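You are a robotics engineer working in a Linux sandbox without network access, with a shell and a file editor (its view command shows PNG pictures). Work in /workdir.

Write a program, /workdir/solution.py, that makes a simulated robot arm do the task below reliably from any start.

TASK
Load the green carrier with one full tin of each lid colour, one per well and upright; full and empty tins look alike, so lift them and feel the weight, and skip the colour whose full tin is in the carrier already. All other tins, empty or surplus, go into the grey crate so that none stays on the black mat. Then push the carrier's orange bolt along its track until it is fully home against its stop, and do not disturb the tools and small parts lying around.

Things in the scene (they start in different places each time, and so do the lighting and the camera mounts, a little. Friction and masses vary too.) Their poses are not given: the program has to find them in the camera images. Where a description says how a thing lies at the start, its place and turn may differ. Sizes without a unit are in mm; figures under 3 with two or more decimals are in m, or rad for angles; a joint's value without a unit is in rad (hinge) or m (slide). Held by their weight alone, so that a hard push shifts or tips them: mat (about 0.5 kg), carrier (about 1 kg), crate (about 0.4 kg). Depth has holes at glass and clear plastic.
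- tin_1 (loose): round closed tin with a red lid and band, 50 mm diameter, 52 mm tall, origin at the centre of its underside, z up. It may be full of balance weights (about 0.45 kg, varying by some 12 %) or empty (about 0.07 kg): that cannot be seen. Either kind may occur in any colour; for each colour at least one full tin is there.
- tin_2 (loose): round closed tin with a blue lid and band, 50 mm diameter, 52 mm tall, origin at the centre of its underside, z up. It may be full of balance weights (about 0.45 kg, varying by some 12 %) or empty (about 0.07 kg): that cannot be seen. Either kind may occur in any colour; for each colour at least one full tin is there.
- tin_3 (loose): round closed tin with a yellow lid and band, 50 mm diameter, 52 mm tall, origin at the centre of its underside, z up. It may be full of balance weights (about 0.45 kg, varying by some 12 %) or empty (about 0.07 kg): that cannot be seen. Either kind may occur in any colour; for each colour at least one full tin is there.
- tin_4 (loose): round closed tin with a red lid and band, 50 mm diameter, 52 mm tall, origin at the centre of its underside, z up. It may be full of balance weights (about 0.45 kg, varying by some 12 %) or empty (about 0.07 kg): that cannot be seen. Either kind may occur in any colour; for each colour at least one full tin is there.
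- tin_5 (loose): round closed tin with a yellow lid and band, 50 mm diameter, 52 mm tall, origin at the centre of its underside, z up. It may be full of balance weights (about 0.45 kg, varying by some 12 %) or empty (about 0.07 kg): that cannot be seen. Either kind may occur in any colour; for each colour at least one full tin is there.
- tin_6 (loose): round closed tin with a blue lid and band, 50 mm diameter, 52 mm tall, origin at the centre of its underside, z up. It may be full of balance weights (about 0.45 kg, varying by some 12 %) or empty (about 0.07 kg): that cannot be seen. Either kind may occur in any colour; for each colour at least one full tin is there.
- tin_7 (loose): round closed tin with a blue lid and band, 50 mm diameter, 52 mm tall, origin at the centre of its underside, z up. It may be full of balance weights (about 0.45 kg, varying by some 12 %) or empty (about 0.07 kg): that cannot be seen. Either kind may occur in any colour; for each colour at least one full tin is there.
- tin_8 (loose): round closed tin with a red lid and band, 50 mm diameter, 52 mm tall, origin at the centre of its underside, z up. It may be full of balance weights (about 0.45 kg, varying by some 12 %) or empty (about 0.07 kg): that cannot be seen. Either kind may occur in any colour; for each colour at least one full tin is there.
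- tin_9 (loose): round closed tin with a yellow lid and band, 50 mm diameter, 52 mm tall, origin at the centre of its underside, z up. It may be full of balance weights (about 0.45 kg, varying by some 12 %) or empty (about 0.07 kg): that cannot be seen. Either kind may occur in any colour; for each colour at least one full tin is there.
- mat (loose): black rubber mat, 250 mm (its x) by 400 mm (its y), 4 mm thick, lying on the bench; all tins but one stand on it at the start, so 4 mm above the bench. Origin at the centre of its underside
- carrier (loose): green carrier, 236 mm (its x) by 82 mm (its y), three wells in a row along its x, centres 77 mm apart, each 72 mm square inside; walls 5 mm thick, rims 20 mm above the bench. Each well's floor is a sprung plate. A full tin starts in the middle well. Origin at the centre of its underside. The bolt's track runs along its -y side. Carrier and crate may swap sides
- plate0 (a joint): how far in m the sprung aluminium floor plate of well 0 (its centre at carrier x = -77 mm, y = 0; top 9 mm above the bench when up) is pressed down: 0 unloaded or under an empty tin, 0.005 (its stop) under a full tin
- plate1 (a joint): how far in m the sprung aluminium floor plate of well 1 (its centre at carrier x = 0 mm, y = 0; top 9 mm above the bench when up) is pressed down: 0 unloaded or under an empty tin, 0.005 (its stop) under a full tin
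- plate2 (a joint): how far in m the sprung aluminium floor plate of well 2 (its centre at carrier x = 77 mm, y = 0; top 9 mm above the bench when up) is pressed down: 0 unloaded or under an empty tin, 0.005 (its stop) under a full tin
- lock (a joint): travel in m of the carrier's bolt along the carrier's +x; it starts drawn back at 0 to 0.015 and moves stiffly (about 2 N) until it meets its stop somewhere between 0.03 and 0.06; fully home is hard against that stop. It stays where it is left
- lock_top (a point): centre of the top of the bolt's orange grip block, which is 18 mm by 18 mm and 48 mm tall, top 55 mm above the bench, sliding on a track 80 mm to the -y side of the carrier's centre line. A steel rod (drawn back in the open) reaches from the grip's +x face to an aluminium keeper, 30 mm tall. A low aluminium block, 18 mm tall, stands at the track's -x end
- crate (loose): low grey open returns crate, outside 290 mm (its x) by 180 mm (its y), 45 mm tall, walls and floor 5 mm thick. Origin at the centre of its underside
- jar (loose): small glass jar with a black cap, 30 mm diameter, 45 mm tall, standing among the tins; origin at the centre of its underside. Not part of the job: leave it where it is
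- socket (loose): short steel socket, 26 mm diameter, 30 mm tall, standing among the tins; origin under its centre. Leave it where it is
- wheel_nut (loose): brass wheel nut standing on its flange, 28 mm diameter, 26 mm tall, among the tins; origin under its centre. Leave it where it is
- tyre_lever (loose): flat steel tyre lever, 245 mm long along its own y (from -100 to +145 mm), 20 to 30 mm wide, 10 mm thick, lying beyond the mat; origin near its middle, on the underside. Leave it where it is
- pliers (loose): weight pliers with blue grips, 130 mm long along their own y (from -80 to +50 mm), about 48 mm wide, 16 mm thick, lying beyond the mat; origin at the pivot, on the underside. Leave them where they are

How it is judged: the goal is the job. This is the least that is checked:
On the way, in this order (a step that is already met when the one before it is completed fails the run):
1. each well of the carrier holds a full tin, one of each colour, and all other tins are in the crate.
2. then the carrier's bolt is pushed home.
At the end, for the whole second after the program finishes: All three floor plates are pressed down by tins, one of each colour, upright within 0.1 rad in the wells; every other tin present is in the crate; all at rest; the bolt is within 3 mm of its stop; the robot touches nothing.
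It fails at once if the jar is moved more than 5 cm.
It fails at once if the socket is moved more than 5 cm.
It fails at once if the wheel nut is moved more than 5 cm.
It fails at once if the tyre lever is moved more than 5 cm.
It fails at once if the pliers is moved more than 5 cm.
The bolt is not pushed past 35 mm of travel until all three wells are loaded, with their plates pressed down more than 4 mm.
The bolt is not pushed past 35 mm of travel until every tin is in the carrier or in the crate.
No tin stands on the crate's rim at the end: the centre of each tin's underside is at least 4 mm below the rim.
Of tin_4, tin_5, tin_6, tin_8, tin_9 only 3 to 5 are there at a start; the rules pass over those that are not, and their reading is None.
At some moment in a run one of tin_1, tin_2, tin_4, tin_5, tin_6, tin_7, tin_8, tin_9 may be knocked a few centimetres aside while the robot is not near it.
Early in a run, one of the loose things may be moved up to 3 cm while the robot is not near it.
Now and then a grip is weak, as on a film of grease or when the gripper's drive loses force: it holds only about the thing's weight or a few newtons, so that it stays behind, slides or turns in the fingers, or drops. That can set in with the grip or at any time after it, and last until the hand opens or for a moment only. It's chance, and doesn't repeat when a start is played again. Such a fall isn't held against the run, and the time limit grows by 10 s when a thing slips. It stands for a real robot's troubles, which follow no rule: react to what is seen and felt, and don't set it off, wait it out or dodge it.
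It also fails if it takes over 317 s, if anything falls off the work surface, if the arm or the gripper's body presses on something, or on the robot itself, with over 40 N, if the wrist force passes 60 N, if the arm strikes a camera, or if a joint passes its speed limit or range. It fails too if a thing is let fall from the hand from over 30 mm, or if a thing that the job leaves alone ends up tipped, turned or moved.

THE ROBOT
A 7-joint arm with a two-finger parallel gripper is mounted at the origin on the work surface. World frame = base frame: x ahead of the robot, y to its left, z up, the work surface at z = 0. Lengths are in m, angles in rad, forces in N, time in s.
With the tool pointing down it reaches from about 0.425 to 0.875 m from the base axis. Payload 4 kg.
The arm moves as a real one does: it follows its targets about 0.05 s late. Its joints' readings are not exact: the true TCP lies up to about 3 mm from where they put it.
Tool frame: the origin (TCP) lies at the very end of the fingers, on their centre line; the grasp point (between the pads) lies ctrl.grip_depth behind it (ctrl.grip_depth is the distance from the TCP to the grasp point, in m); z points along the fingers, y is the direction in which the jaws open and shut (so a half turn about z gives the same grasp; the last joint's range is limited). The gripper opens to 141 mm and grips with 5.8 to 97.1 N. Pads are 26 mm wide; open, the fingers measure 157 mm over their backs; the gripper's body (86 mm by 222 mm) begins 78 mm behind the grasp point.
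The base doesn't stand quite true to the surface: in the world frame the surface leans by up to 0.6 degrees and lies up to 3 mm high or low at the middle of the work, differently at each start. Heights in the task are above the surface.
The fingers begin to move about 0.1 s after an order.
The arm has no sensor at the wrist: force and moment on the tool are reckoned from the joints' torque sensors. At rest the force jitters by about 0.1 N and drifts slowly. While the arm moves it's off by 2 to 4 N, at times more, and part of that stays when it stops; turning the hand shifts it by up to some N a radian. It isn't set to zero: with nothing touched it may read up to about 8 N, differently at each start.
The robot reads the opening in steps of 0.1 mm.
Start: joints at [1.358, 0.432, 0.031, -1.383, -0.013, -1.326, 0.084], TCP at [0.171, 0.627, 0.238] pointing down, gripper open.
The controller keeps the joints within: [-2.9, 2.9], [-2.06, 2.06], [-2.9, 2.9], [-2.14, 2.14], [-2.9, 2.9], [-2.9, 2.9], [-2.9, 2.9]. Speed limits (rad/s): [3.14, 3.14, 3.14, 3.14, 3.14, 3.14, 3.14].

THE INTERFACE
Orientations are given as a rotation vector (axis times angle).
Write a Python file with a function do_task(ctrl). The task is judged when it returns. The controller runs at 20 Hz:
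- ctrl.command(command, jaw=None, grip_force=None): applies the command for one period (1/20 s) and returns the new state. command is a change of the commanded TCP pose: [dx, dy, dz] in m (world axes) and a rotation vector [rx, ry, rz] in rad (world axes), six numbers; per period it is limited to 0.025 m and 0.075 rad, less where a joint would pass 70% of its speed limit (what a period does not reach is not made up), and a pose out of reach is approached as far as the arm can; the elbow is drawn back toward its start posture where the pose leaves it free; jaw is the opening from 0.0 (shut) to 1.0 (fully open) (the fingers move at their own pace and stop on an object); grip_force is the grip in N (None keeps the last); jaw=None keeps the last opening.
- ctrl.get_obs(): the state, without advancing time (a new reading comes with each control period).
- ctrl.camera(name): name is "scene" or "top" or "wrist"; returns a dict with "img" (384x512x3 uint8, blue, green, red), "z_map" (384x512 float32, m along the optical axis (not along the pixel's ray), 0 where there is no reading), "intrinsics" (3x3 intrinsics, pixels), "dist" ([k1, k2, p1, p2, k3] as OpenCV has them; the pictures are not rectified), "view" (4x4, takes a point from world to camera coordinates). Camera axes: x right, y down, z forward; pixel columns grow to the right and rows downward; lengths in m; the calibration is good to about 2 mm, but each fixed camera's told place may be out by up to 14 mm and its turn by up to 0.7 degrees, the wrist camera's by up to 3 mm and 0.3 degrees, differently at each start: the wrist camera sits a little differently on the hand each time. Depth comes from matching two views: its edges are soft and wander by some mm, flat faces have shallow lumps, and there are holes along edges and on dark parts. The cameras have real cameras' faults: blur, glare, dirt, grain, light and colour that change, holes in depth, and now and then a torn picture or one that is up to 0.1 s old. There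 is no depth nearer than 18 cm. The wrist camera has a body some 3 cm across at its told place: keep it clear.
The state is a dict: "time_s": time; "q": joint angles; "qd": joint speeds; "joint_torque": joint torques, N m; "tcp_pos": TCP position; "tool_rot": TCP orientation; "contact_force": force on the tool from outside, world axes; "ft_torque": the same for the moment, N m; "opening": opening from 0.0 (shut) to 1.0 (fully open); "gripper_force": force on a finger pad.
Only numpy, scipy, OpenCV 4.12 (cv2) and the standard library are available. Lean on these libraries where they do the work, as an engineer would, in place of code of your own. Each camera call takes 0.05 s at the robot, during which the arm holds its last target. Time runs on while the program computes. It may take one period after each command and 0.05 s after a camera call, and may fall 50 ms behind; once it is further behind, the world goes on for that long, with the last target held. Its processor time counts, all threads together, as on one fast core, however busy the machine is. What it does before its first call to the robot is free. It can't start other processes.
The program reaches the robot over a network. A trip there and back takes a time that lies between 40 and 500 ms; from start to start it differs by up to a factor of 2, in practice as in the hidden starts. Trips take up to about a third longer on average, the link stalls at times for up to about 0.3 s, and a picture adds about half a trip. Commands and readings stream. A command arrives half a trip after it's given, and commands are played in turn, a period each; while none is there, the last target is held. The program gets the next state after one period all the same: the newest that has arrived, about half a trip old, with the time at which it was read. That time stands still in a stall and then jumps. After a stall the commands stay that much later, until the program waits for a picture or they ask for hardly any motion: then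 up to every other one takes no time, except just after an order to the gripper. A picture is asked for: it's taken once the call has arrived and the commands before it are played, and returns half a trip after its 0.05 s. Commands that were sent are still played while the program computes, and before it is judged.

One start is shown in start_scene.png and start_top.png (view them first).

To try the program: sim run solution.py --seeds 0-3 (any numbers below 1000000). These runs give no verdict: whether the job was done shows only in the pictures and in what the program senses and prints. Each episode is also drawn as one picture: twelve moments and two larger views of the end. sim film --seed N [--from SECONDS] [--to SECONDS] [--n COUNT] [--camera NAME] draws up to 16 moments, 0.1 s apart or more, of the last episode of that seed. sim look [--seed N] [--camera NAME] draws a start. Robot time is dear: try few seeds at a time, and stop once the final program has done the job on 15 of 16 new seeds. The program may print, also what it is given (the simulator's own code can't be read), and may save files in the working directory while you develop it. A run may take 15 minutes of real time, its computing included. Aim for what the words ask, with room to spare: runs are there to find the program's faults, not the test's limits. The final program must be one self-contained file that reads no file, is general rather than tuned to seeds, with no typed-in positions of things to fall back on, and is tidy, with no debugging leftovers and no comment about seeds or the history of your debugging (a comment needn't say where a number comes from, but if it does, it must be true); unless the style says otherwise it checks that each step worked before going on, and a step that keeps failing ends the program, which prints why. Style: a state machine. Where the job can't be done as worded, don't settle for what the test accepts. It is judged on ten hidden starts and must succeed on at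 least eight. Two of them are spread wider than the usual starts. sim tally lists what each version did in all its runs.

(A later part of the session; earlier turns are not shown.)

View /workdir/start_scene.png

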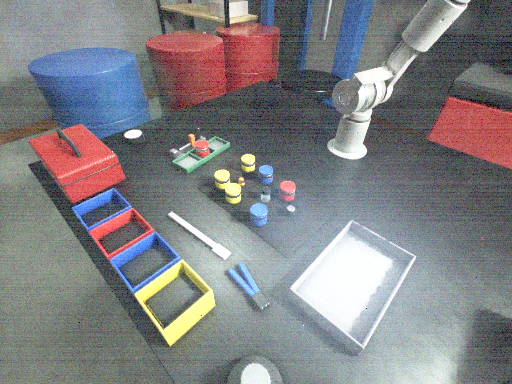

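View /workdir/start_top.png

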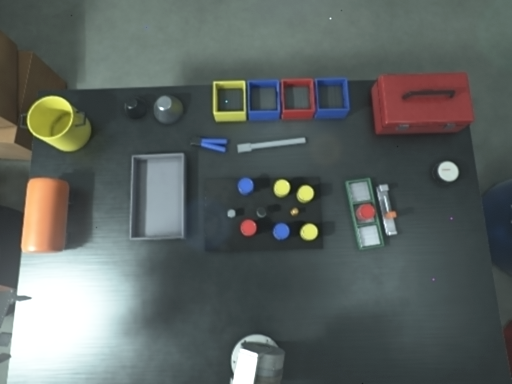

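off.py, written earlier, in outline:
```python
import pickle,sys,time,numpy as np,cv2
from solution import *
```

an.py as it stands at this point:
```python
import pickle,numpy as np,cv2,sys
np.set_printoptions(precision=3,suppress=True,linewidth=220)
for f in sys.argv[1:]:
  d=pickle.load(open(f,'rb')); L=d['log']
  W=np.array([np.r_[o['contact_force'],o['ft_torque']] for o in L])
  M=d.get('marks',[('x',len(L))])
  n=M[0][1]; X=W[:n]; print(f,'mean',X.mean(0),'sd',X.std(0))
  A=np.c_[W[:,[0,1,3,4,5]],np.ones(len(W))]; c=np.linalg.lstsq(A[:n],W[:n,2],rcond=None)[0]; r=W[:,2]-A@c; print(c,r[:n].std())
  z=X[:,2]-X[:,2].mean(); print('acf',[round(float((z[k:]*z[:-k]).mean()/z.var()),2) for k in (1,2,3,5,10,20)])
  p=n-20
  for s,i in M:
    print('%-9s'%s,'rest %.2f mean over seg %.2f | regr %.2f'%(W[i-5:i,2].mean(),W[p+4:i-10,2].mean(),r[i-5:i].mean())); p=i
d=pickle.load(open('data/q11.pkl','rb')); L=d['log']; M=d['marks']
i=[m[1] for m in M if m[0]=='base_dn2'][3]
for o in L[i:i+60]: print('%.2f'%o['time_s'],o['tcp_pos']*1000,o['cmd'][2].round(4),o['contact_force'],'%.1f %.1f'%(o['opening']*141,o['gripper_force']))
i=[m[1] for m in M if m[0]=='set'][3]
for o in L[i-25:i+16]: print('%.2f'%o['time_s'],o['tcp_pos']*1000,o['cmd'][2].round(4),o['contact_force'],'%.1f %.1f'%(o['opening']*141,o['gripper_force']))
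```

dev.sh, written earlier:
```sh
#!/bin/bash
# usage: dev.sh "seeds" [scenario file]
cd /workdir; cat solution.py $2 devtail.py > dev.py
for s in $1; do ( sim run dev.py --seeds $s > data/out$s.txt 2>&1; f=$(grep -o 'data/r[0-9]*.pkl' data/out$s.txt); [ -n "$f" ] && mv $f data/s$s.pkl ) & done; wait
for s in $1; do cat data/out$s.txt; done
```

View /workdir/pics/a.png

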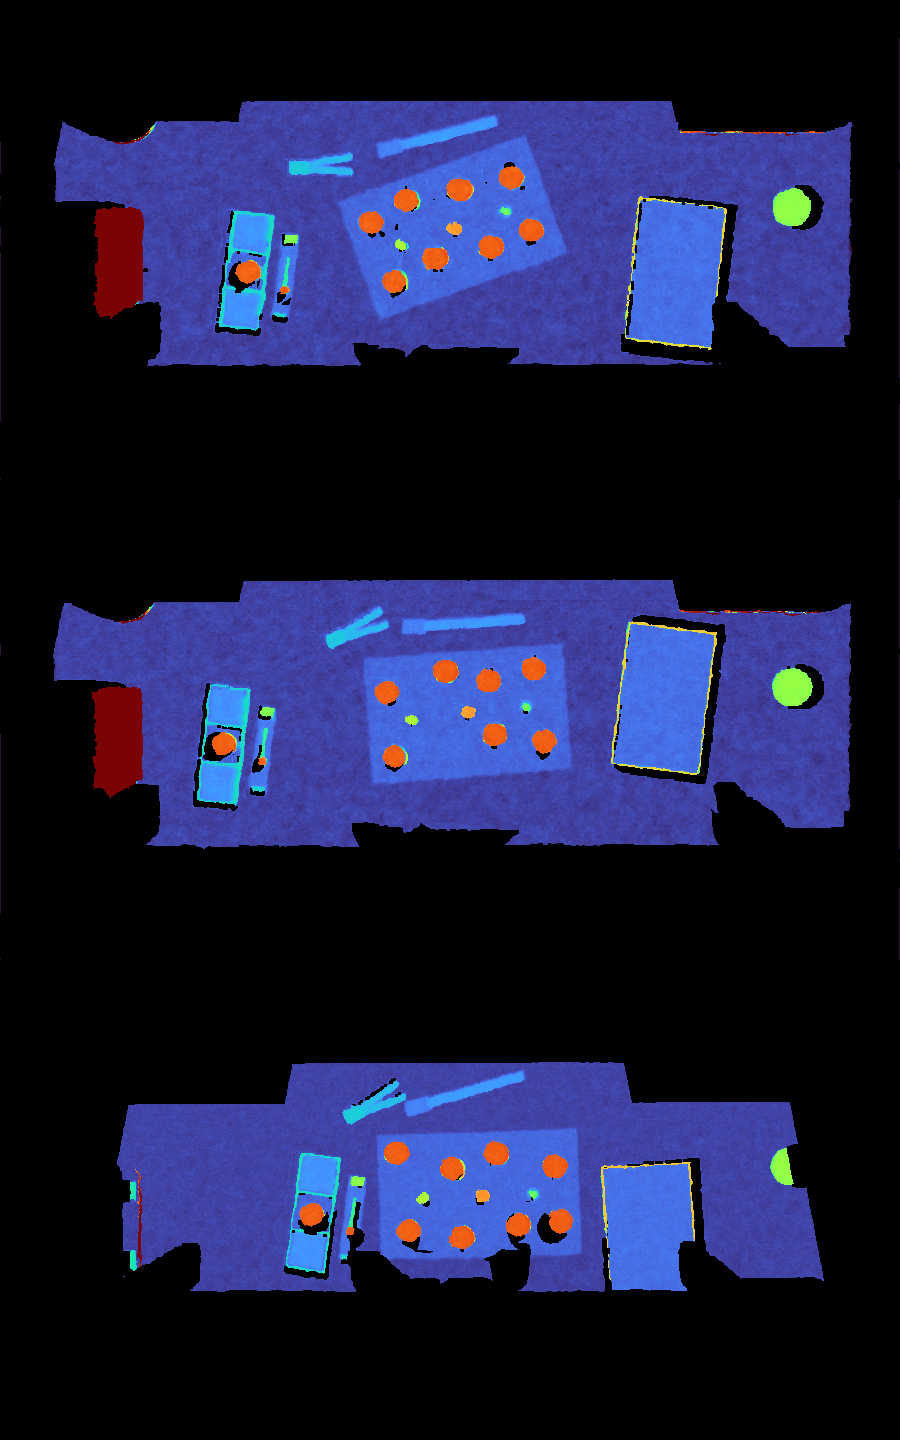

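```bash
cd /workdir; cat > an.py <<'E'
from off import *
d=pickle.load(open('data/p0.pkl','rb')); b=Bench()
for o,c,_ in d['views']:
    v=View(c,b,o['tcp_pos'][2]); b.add(v)
    for xy in [(.623,-.093),(.481,-.139),(.623,.107)]:
        k=(gap(v.points,xy)<.015)&(v.points[:,2]>.05)
        if k.any(): print(xy,v.pixels[k].mean(0),v.colour_votes(k).mean(0),b.top_votes(np.array(xy)))
E
python3 an.py; ./dev.sh "0 9"
```

```text
(0.623, 0.107) [197.0676 255.     255.    ] [0.     0.4655 0.    ] [0.     0.5175 0.    ]
(0.623, -0.093) [227.3838 255.     255.    ] [0.     0.0019 0.    ] [0.     0.0385 0.    ]
(0.623, 0.107) [241.6468 255.     255.    ] [0. 0. 0.] [0.     0.5175 0.    ]
(0.623, -0.093) [255. 255. 255.] [0. 0. 0.] [0.     0.0385 0.    ]
(0.481, -0.139) [255. 255. 255.] [0. 0. 0.] [0.     0.0054 0.    ]
(0.623, -0.093) [232.6085 255.     255.    ] [0. 0. 0.] [0.     0.0414 0.    ]
(0.623, 0.107) [255. 255. 255.] [0. 0. 0.] [0.     0.5175 0.    ]
seed 0: stopped at 273.20 s: the program stopped with an error, or used up its computing time (273.2 s, 0.47 s of it while the program computed)
  peaks (forces smoothed over 0.04 s; joint_speed as a share of its limit): {'wrist_N': 5.96, 'joint_speed': 0.31}
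  printed:
    Traceback (most recent call last):
      File "/workdir/dev.py", line 1091, in do_task
        _pk.dump(dict(log=r.log,frames=r.frames,height=job.bench.height),open(name,'wb'))
        ~~~~~~~~^^^^^^^^^^^^^^^^^^^^^^^^^^^^^^^^^^^^^^^^^^^^^^^^^^^^^^^^^^^^^^^^^^^^^^^^^
    OSError: [Errno 27] File too large
      14.4 s    carrier [0.50377084 0.27368348] -0.132 0.71 [np.float64(0.5625), np.float64(0.0)] crate [ 0.45654638 -0.4008786 ] 0.063 0.72
      19.7 s    well 1: red underside 2.8 tilt 0.015 at [-4.55596775  1.84379243]
      19.7 s  red is loaded already; to sort: blue, blue, blue, yellow, red, yellow, red, None
      24.0 s    tin blue [ 487.9 -220.6   28.5] tilt 0.001 grasp yaw -0.69 pitch 0.00 open 0.074 room 22.4
      27.3 s  GRASP: the arm cannot get above the tin
      31.0 s    tin blue [ 487.8 -220.7   28.5] tilt 0.004 grasp yaw -0.69 pitch 0.00 open 0.074 room 22.4
      36.4 s    weight 5.65 tare -3.52
      38.8 s    weight 5.65 tare -3.52
      38.8 s  blue tin weighs 5.7 N: full
      43.8 s    held [0.  0.  2.4] [ 0.004  0.008 -1.   ] share 1.00 n 3402
      43.8 s    carrier shift [0.1 0.5 3.6] score 0.42
      46.5 s    set down short 0.0 force [ 4.50471666 -2.15981325 -6.08651027]
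      48.8 s    well 1: red underside 2.7 tilt 0.007 at [-5.08680672  2.44459464]
      48.8 s    well 0: blue underside 2.9 tilt 0.002 at [-77.52374244  -1.62436232]
      48.8 s  blue is loaded in well 0
      53.1 s    tin red [ 597.4 -210.3   28.6] tilt 0.008 grasp yaw -0.21 pitch 0.00 open 0.074 room 42.4
      60.6 s    held [0.  0.  2.6] [ 0.008  0.01  -1.   ] share 0.99 n 3454
      60.6 s    crate shift [ 0.1 -1.7  2.5] score 0.46
      63.5 s    set down short 0.0 force [ 5.92539711 -0.74911325 -3.20706169]
      66.5 s  red tin is in the crate at [ 90. -41.]
      70.1 s    tin yellow [ 480.6 -136.7   28.6] tilt 0.009 grasp yaw -0.15 pitch 0.00 open 0.074 room 35.6
      75.0 s    weight 5.66 tare -3.88
      77.5 s    weight 5.59 tare -3.88
      77.5 s  yellow tin weighs 5.6 N: full
      81.4 s    held [0.  0.  2.9] [ 0.003  0.013 -1.   ] share 0.99 n 3516
      81.4 s    carrier shift [ 0.   0.4 -5.6] score 0.18
      84.0 s    set down short 0.0 force [ 4.67074598 -0.23713403 -6.54842483]
      86.5 s    well 1: red underside 2.8 tilt 0.008 at [-5.1759959   1.80487312]
      86.5 s    well 0: blue underside 2.9 tilt 0.012 at [-77.38597173  -2.31522033]
      86.5 s    well 2: None underside 2.8 tilt 0.003 at [78.69176672 -1.54153835]
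      86.5 s  LOAD: the yellow tin does not sit on a pressed plate
      93.2 s    tin yellow [624.1 -92.   28.8] tilt 0.006 grasp yaw -0.41 pitch 0.00 open 0.074 room 29.6
      96.2 s  GRASP: the arm cannot get above the tin
      99.6 s    tin yellow [624.1 -92.3  28.7] tilt 0.006 grasp yaw -0.41 pitch 0.00 open 0.074 room 30.8
     104.7 s    weight 2.56 tare -3.87
     107.1 s    weight 1.73 tare -3.87
     109.6 s    weight 1.47 tare -3.87
     109.6 s  yellow tin weighs 1.5 N: empty
     112.5 s    held [0.  0.  2.1] [ 0.006  0.011 -1.   ] share 1.00 n 3398
     112.5 s    crate shift [ 0.1 -1.1 -0.3] score 0.45
     114.5 s    set down short 0.0 force [ 5.74291734 -0.65918809 -3.48208441]
     116.9 s  yellow tin is in the crate at [  0. -41.]
     121.1 s    tin red [593.6  -5.5  28.8] tilt 0.006 grasp yaw -0.01 pitch 0.00 open 0.074 room 29.6
     129.3 s    held [0.  0.  2.7] [ 0.004  0.008 -1.   ] share 0.98 n 3513
     129.3 s    crate shift [ 3.6 -0.3 -0.3] score 0.34
     131.9 s    set down short 0.0 force [ 5.49839799  0.27588873 -9.51173821]
     134.3 s  red tin is in the crate at [-86. -41.]
     138.7 s    tin blue [467.7  82.4  28.7] tilt 0.005 grasp yaw 0.04 pitch 0.00 open 0.074 room 41.2
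     141.4 s  GRASP: the arm cannot get above the tin
     144.7 s    tin blue [467.3  82.4  28.7] tilt 0.006 grasp yaw 0.04 pitch 0.00 open 0.074 room 43.2
     154.1 s    held [0.9 0.3 2.8] [ 0.004  0.012 -1.   ] share 1.00 n 3498
     154.1 s    crate shift [ 1.7  0.4 -1.5] score 0.27
     156.1 s    set down short 0.0 force [ 7.33258892 -0.03219669 -8.58484108]
     158.9 s  blue tin is in the crate at [92. 40.]
     163.4 s    tin yellow [623.7 105.8  28.7] tilt 0.006 grasp yaw 0.04 pitch 0.00 open 0.074 room 38.8
     168.2 s    weight 6.11 tare -4.16
     170.7 s    weight 5.79 tare -4.16
     170.7 s  yellow tin weighs 5.8 N: full
     174.5 s    held [ 0.6 -0.   2.7] [ 0.01   0.009 -1.   ] share 1.00 n 3459
     174.5 s    crate shift [ 0.4  0.2 -1.7] score 0.46
     176.5 s    set down short 0.0 force [ 4.99862073 -1.76462428 -7.2722949 ]
     179.4 s  yellow tin is in the crate at [ 1. 40.]
     184.3 s    tin yellow [582.6 261.3  28.7] tilt 0.001 grasp yaw 0.29 pitch 0.00 open 0.074 room 19.2
     190.8 s    weight 6.07 tare -4.01
     193.3 s    weight 5.42 tare -4.01
     193.3 s  yellow tin weighs 5.4 N: full
     195.4 s    held [0.  0.  2.7] [ 0.004  0.01  -1.   ] share 0.99 n 3501
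     195.4 s    carrier shift [-0.   0.8 -8.6] score 0.17
     198.0 s    set down short 0.0 force [ 5.46262055 -1.26203438 -6.41374735]
     200.4 s    well 1: red underside 2.8 tilt 0.009 at [-5.03303669  1.8039405 ]
     200.4 s    well 0: blue underside 2.9 tilt 0.005 at [-77.67273363  -2.44922547]
     200.4 s    well 2: None underside 2.7 tilt 0.010 at [78.19182532 -1.42609096]
     200.4 s  LOAD: the yellow tin does not sit on a pressed plate
     203.9 s    tin yellow [582.3 261.9  28.7] tilt 0.005 grasp yaw 0.29 pitch 0.00 open 0.074 room 19.2
     208.7 s    weight 5.21 tare -4.31
     211.2 s    weight 5.44 tare -4.31
     211.2 s  yellow tin weighs 5.4 N: full
     213.4 s    held [0.2 0.9 3.2] [-0.003  0.009 -1.   ] share 0.99 n 3552
     213.4 s    carrier shift [-0.   0.4 -6.7] score 0.17
     216.0 s    set down short 0.0 force [ 4.1210149  -0.17887521 -6.08057964]
     218.4 s    well 1: red underside 2.8 tilt 0.004 at [-5.29231967  2.33661936]
     218.4 s    well 0: blue underside 2.8 tilt 0.005 at [-77.99057954  -2.58021394]
     218.4 s    well 2: None underside 2.7 tilt 0.010 at [77.45134245 -1.19020205]
     218.4 s  LOAD: the yellow tin does not sit on a pressed plate
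     221.9 s    tin yellow [581.4 261.9  28.8] tilt 0.003 grasp yaw 0.42 pitch 0.00 open 0.074 room 22.8
     226.9 s    weight 7.79 tare -3.12
     229.3 s    weight 6.82 tare -3.12
     229.3 s  yellow tin weighs 6.8 N: full
     232.4 s    held [1.3 0.8 3. ] [ 0.001  0.004 -1.   ] share 0.99 n 3497
     232.4 s    carrier shift [ 0.3  0.4 -6.6] score 0.17
     234.9 s    set down short 0.0 force [ 5.07548026 -0.26477421 -6.18399981]
     237.3 s    well 1: red underside 2.8 tilt 0.008 at [-4.72634793  1.97379533]
     237.3 s    well 0: blue underside 3.0 tilt 0.007 at [-77.58518762  -1.98997348]
     237.3 s    well 2: None underside 2.8 tilt 0.001 at [77.53097332 -1.40725883]
     237.3 s  LOAD: the yellow tin does not sit on a pressed plate
     240.9 s    tin yellow [580.3 261.8  28.7] tilt 0.003 grasp yaw 0.29 pitch 0.00 open 0.074 room 18.8
     245.7 s    weight 6.17 tare -4.04
     248.1 s    weight 5.58 tare -4.04
     248.1 s  yellow tin weighs 5.6 N: full
     250.3 s    held [1.3 0.5 3.2] [ 0.004  0.007 -1.   ] share 0.99 n 3542
     250.3 s    carrier shift [ 0.1  0.1 -4.4] score 0.17
     252.9 s    set down short 0.0 force [ 5.13257864 -0.89407247 -7.46579418]
     255.3 s    well 1: red underside 2.7 tilt 0.008 at [-4.87049545  2.21603635]
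     255.3 s    well 0: blue underside 2.9 tilt 0.007 at [-77.48015269  -1.45508235]
     255.3 s    well 2: None underside 2.7 tilt 0.006 at [77.4594668  -1.52351039]
     255.3 s  LOAD: the yellow tin does not sit on a pressed plate
     258.7 s    tin yellow [580.9 261.4  28.8] tilt 0.003 grasp yaw 0.29 pitch 0.00 open 0.074 room 19.2
     263.5 s    weight 6.34 tare -3.58
     265.9 s    weight 5.91 tare -3.58
     265.9 s  yellow tin weighs 5.9 N: full
     268.1 s    held [0.8 0.3 3.4] [-0.003  0.011 -1.   ] share 0.99 n 3598
     268.1 s    carrier shift [ 0.3  0.3 -5.6] score 0.17
     270.7 s    set down short 0.0 force [ 4.69385244 -2.45299048 -6.67674882]
     273.1 s    well 1: red underside 2.8 tilt 0.010 at [-4.65596676  1.6332354 ]
     273.1 s    well 0: blue underside 2.9 tilt 0.006 at [-77.0942444   -2.50186493]
     273.1 s    well 2: None underside 2.7 tilt 0.006 at [78.05068692 -1.30982654]
     273.1 s  LOAD: the yellow tin does not sit on a pressed plate
     273.1 s  stopped: LOAD keeps failing: the yellow tin does not sit on a pressed plate
    SAVED data/r997858466.pkl
seed 0 drawn, picture: /workdir/pics/film_6_0.png
1 run
seed 9: ran (168.62 s, 0.62 s of it while the program computed)
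  peaks (forces smoothed over 0.04 s; joint_speed as a share of its limit): {'wrist_N': 5.48, 'joint_speed': 0.35}
  printed:
      14.5 s    carrier [ 0.50254282 -0.34815252] 0.079 0.63 [np.float64(0.6), np.float64(0.0)] crate [0.48355644 0.40791802] 0.111 0.81
      16.4 s    well 1: blue underside 2.5 tilt 0.010 at [3.48539044 5.57360201]
      16.4 s  blue is loaded already; to sort: red, yellow, blue, red, red, yellow
      20.7 s    tin red [466.1 132.9  28.5] tilt 0.011 grasp yaw 0.15 pitch 0.00 open 0.074 room 38.0
      23.5 s  GRASP: the arm cannot get above the tin
      27.2 s    tin red [465.6 132.7  28.5] tilt 0.003 grasp yaw 0.15 pitch 0.00 open 0.074 room 39.6
      32.2 s    weight 6.22 tare -1.31
      34.6 s    weight 6.01 tare -1.31
      34.6 s  red tin weighs 6.0 N: full
      39.4 s    held [-0.2 -0.   3.4] [-0.002  0.003 -1.   ] share 1.00 n 3383
      39.4 s    carrier shift [ 0.2  0.8 -0.4] score 0.43
      42.0 s    set down short 0.0 force [-3.5284345  -2.51767076 -3.71561823]
      44.3 s    well 1: blue underside 2.5 tilt 0.001 at [3.07265984 5.4274829 ]
      44.3 s    well 0: red underside 2.5 tilt 0.003 at [-77.91068788  -1.25900016]
      44.3 s  red is loaded in well 0
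      48.7 s    tin yellow [609.1 135.5  28.5] tilt 0.004 grasp yaw 0.09 pitch 0.00 open 0.074 room 54.0
      53.5 s    weight 6.56 tare -1.31
      56.0 s    weight 5.47 tare -1.31
      56.0 s  yellow tin weighs 5.5 N: full
      59.2 s    held [-0.   0.   3.4] [-0.001  0.005 -1.   ] share 1.00 n 3329
      59.2 s    carrier shift [ 0.5  0.4 -0. ] score 0.17
      61.9 s    set down short 0.0 force [-1.13734434 -3.2003624  -3.54256975]
      64.3 s    well 1: blue underside 2.5 tilt 0.010 at [3.40925847 5.26395511]
      64.3 s    well 0: red underside 2.5 tilt 0.009 at [-77.5107618   -1.29965044]
      64.3 s    well 2: yellow underside 2.5 tilt 0.010 at [77.76067    -1.91907652]
      64.3 s  yellow is loaded in well 2
      68.2 s    tin yellow [443.4   5.5  28.6] tilt 0.011 grasp yaw 0.01 pitch 0.00 open 0.074 room 56.4
      77.2 s    held [-0.1  0.7  3.9] [-0.009 -0.004 -1.   ] share 1.00 n 3596
      77.2 s    crate shift [-0.9  4.2  4.4] score 0.27
      80.8 s    set down short 0.0 force [-4.2000992  -0.76668071  0.14498254]
      85.5 s  yellow tin is in the crate at [90. 42.]
      89.9 s    tin blue [603.7 -96.   28.7] tilt 0.001 grasp yaw 0.76 pitch 0.00 open 0.074 room 33.6
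     100.4 s    held [2.  0.2 3.3] [ 0.008  0.006 -1.   ] share 0.99 n 3445
     100.4 s    crate shift [-2.2  1.8 -2.8] score 0.48
     103.3 s    set down short 0.0 force [-2.4636352  -2.71643796 -2.04815449]
     105.8 s  blue tin is in the crate at [ 88. -38.]
     110.5 s    tin red [ 582.1 -176.2   28.6] tilt 0.005 grasp yaw -0.16 pitch 0.00 open 0.074 room 49.6
     121.7 s    held [-0.   0.   3.4] [-0.006  0.004 -1.   ] share 0.99 n 3369
     121.7 s    crate shift [-2.1  1.7 -2.2] score 0.47
     124.2 s    set down short 0.0 force [-2.7904311  -2.56248415 -6.40547356]
     126.7 s  red tin is in the crate at [-2. 42.]
     131.9 s    well 1: blue underside 2.5 tilt 0.007 at [4.02775714 5.43422476]
     131.9 s    well 0: red underside 2.5 tilt 0.005 at [-76.91099817  -1.32603294]
     131.9 s    well 2: yellow underside 2.6 tilt 0.009 at [77.50134291 -2.2809995 ]
     144.8 s  audit: wells ['red', 'blue', 'yellow'], 3 in the crate, 0 loose, of 7
     149.8 s    well 1: blue underside 2.6 tilt 0.005 at [3.56517131 5.28398851]
     149.8 s    well 0: red underside 2.5 tilt 0.004 at [-77.11589617  -1.80958879]
     149.8 s    well 2: yellow underside 2.5 tilt 0.008 at [77.1062845  -1.59426074]
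     154.5 s    bolt [-24.30901725 -78.83462863] mark 3007
     164.3 s    pushed 75.2 force 5.0
     167.0 s    well 1: blue underside 2.6 tilt 0.005 at [3.44402283 5.33030818]
     167.0 s    well 0: red underside 2.5 tilt 0.011 at [-77.12368853  -1.36999726]
     167.0 s    well 2: yellow underside 2.6 tilt 0.006 at [76.97275137 -1.93585573]
     167.0 s    bolt [ 10.76313154 -79.20078229] carrier shift [ 1.760e+01 -1.000e-01  1.623e+02]
     167.0 s  done
    SAVED data/r872454274.pkl
seed 9 drawn, picture: /workdir/pics/film_5_9.png
1 run
```

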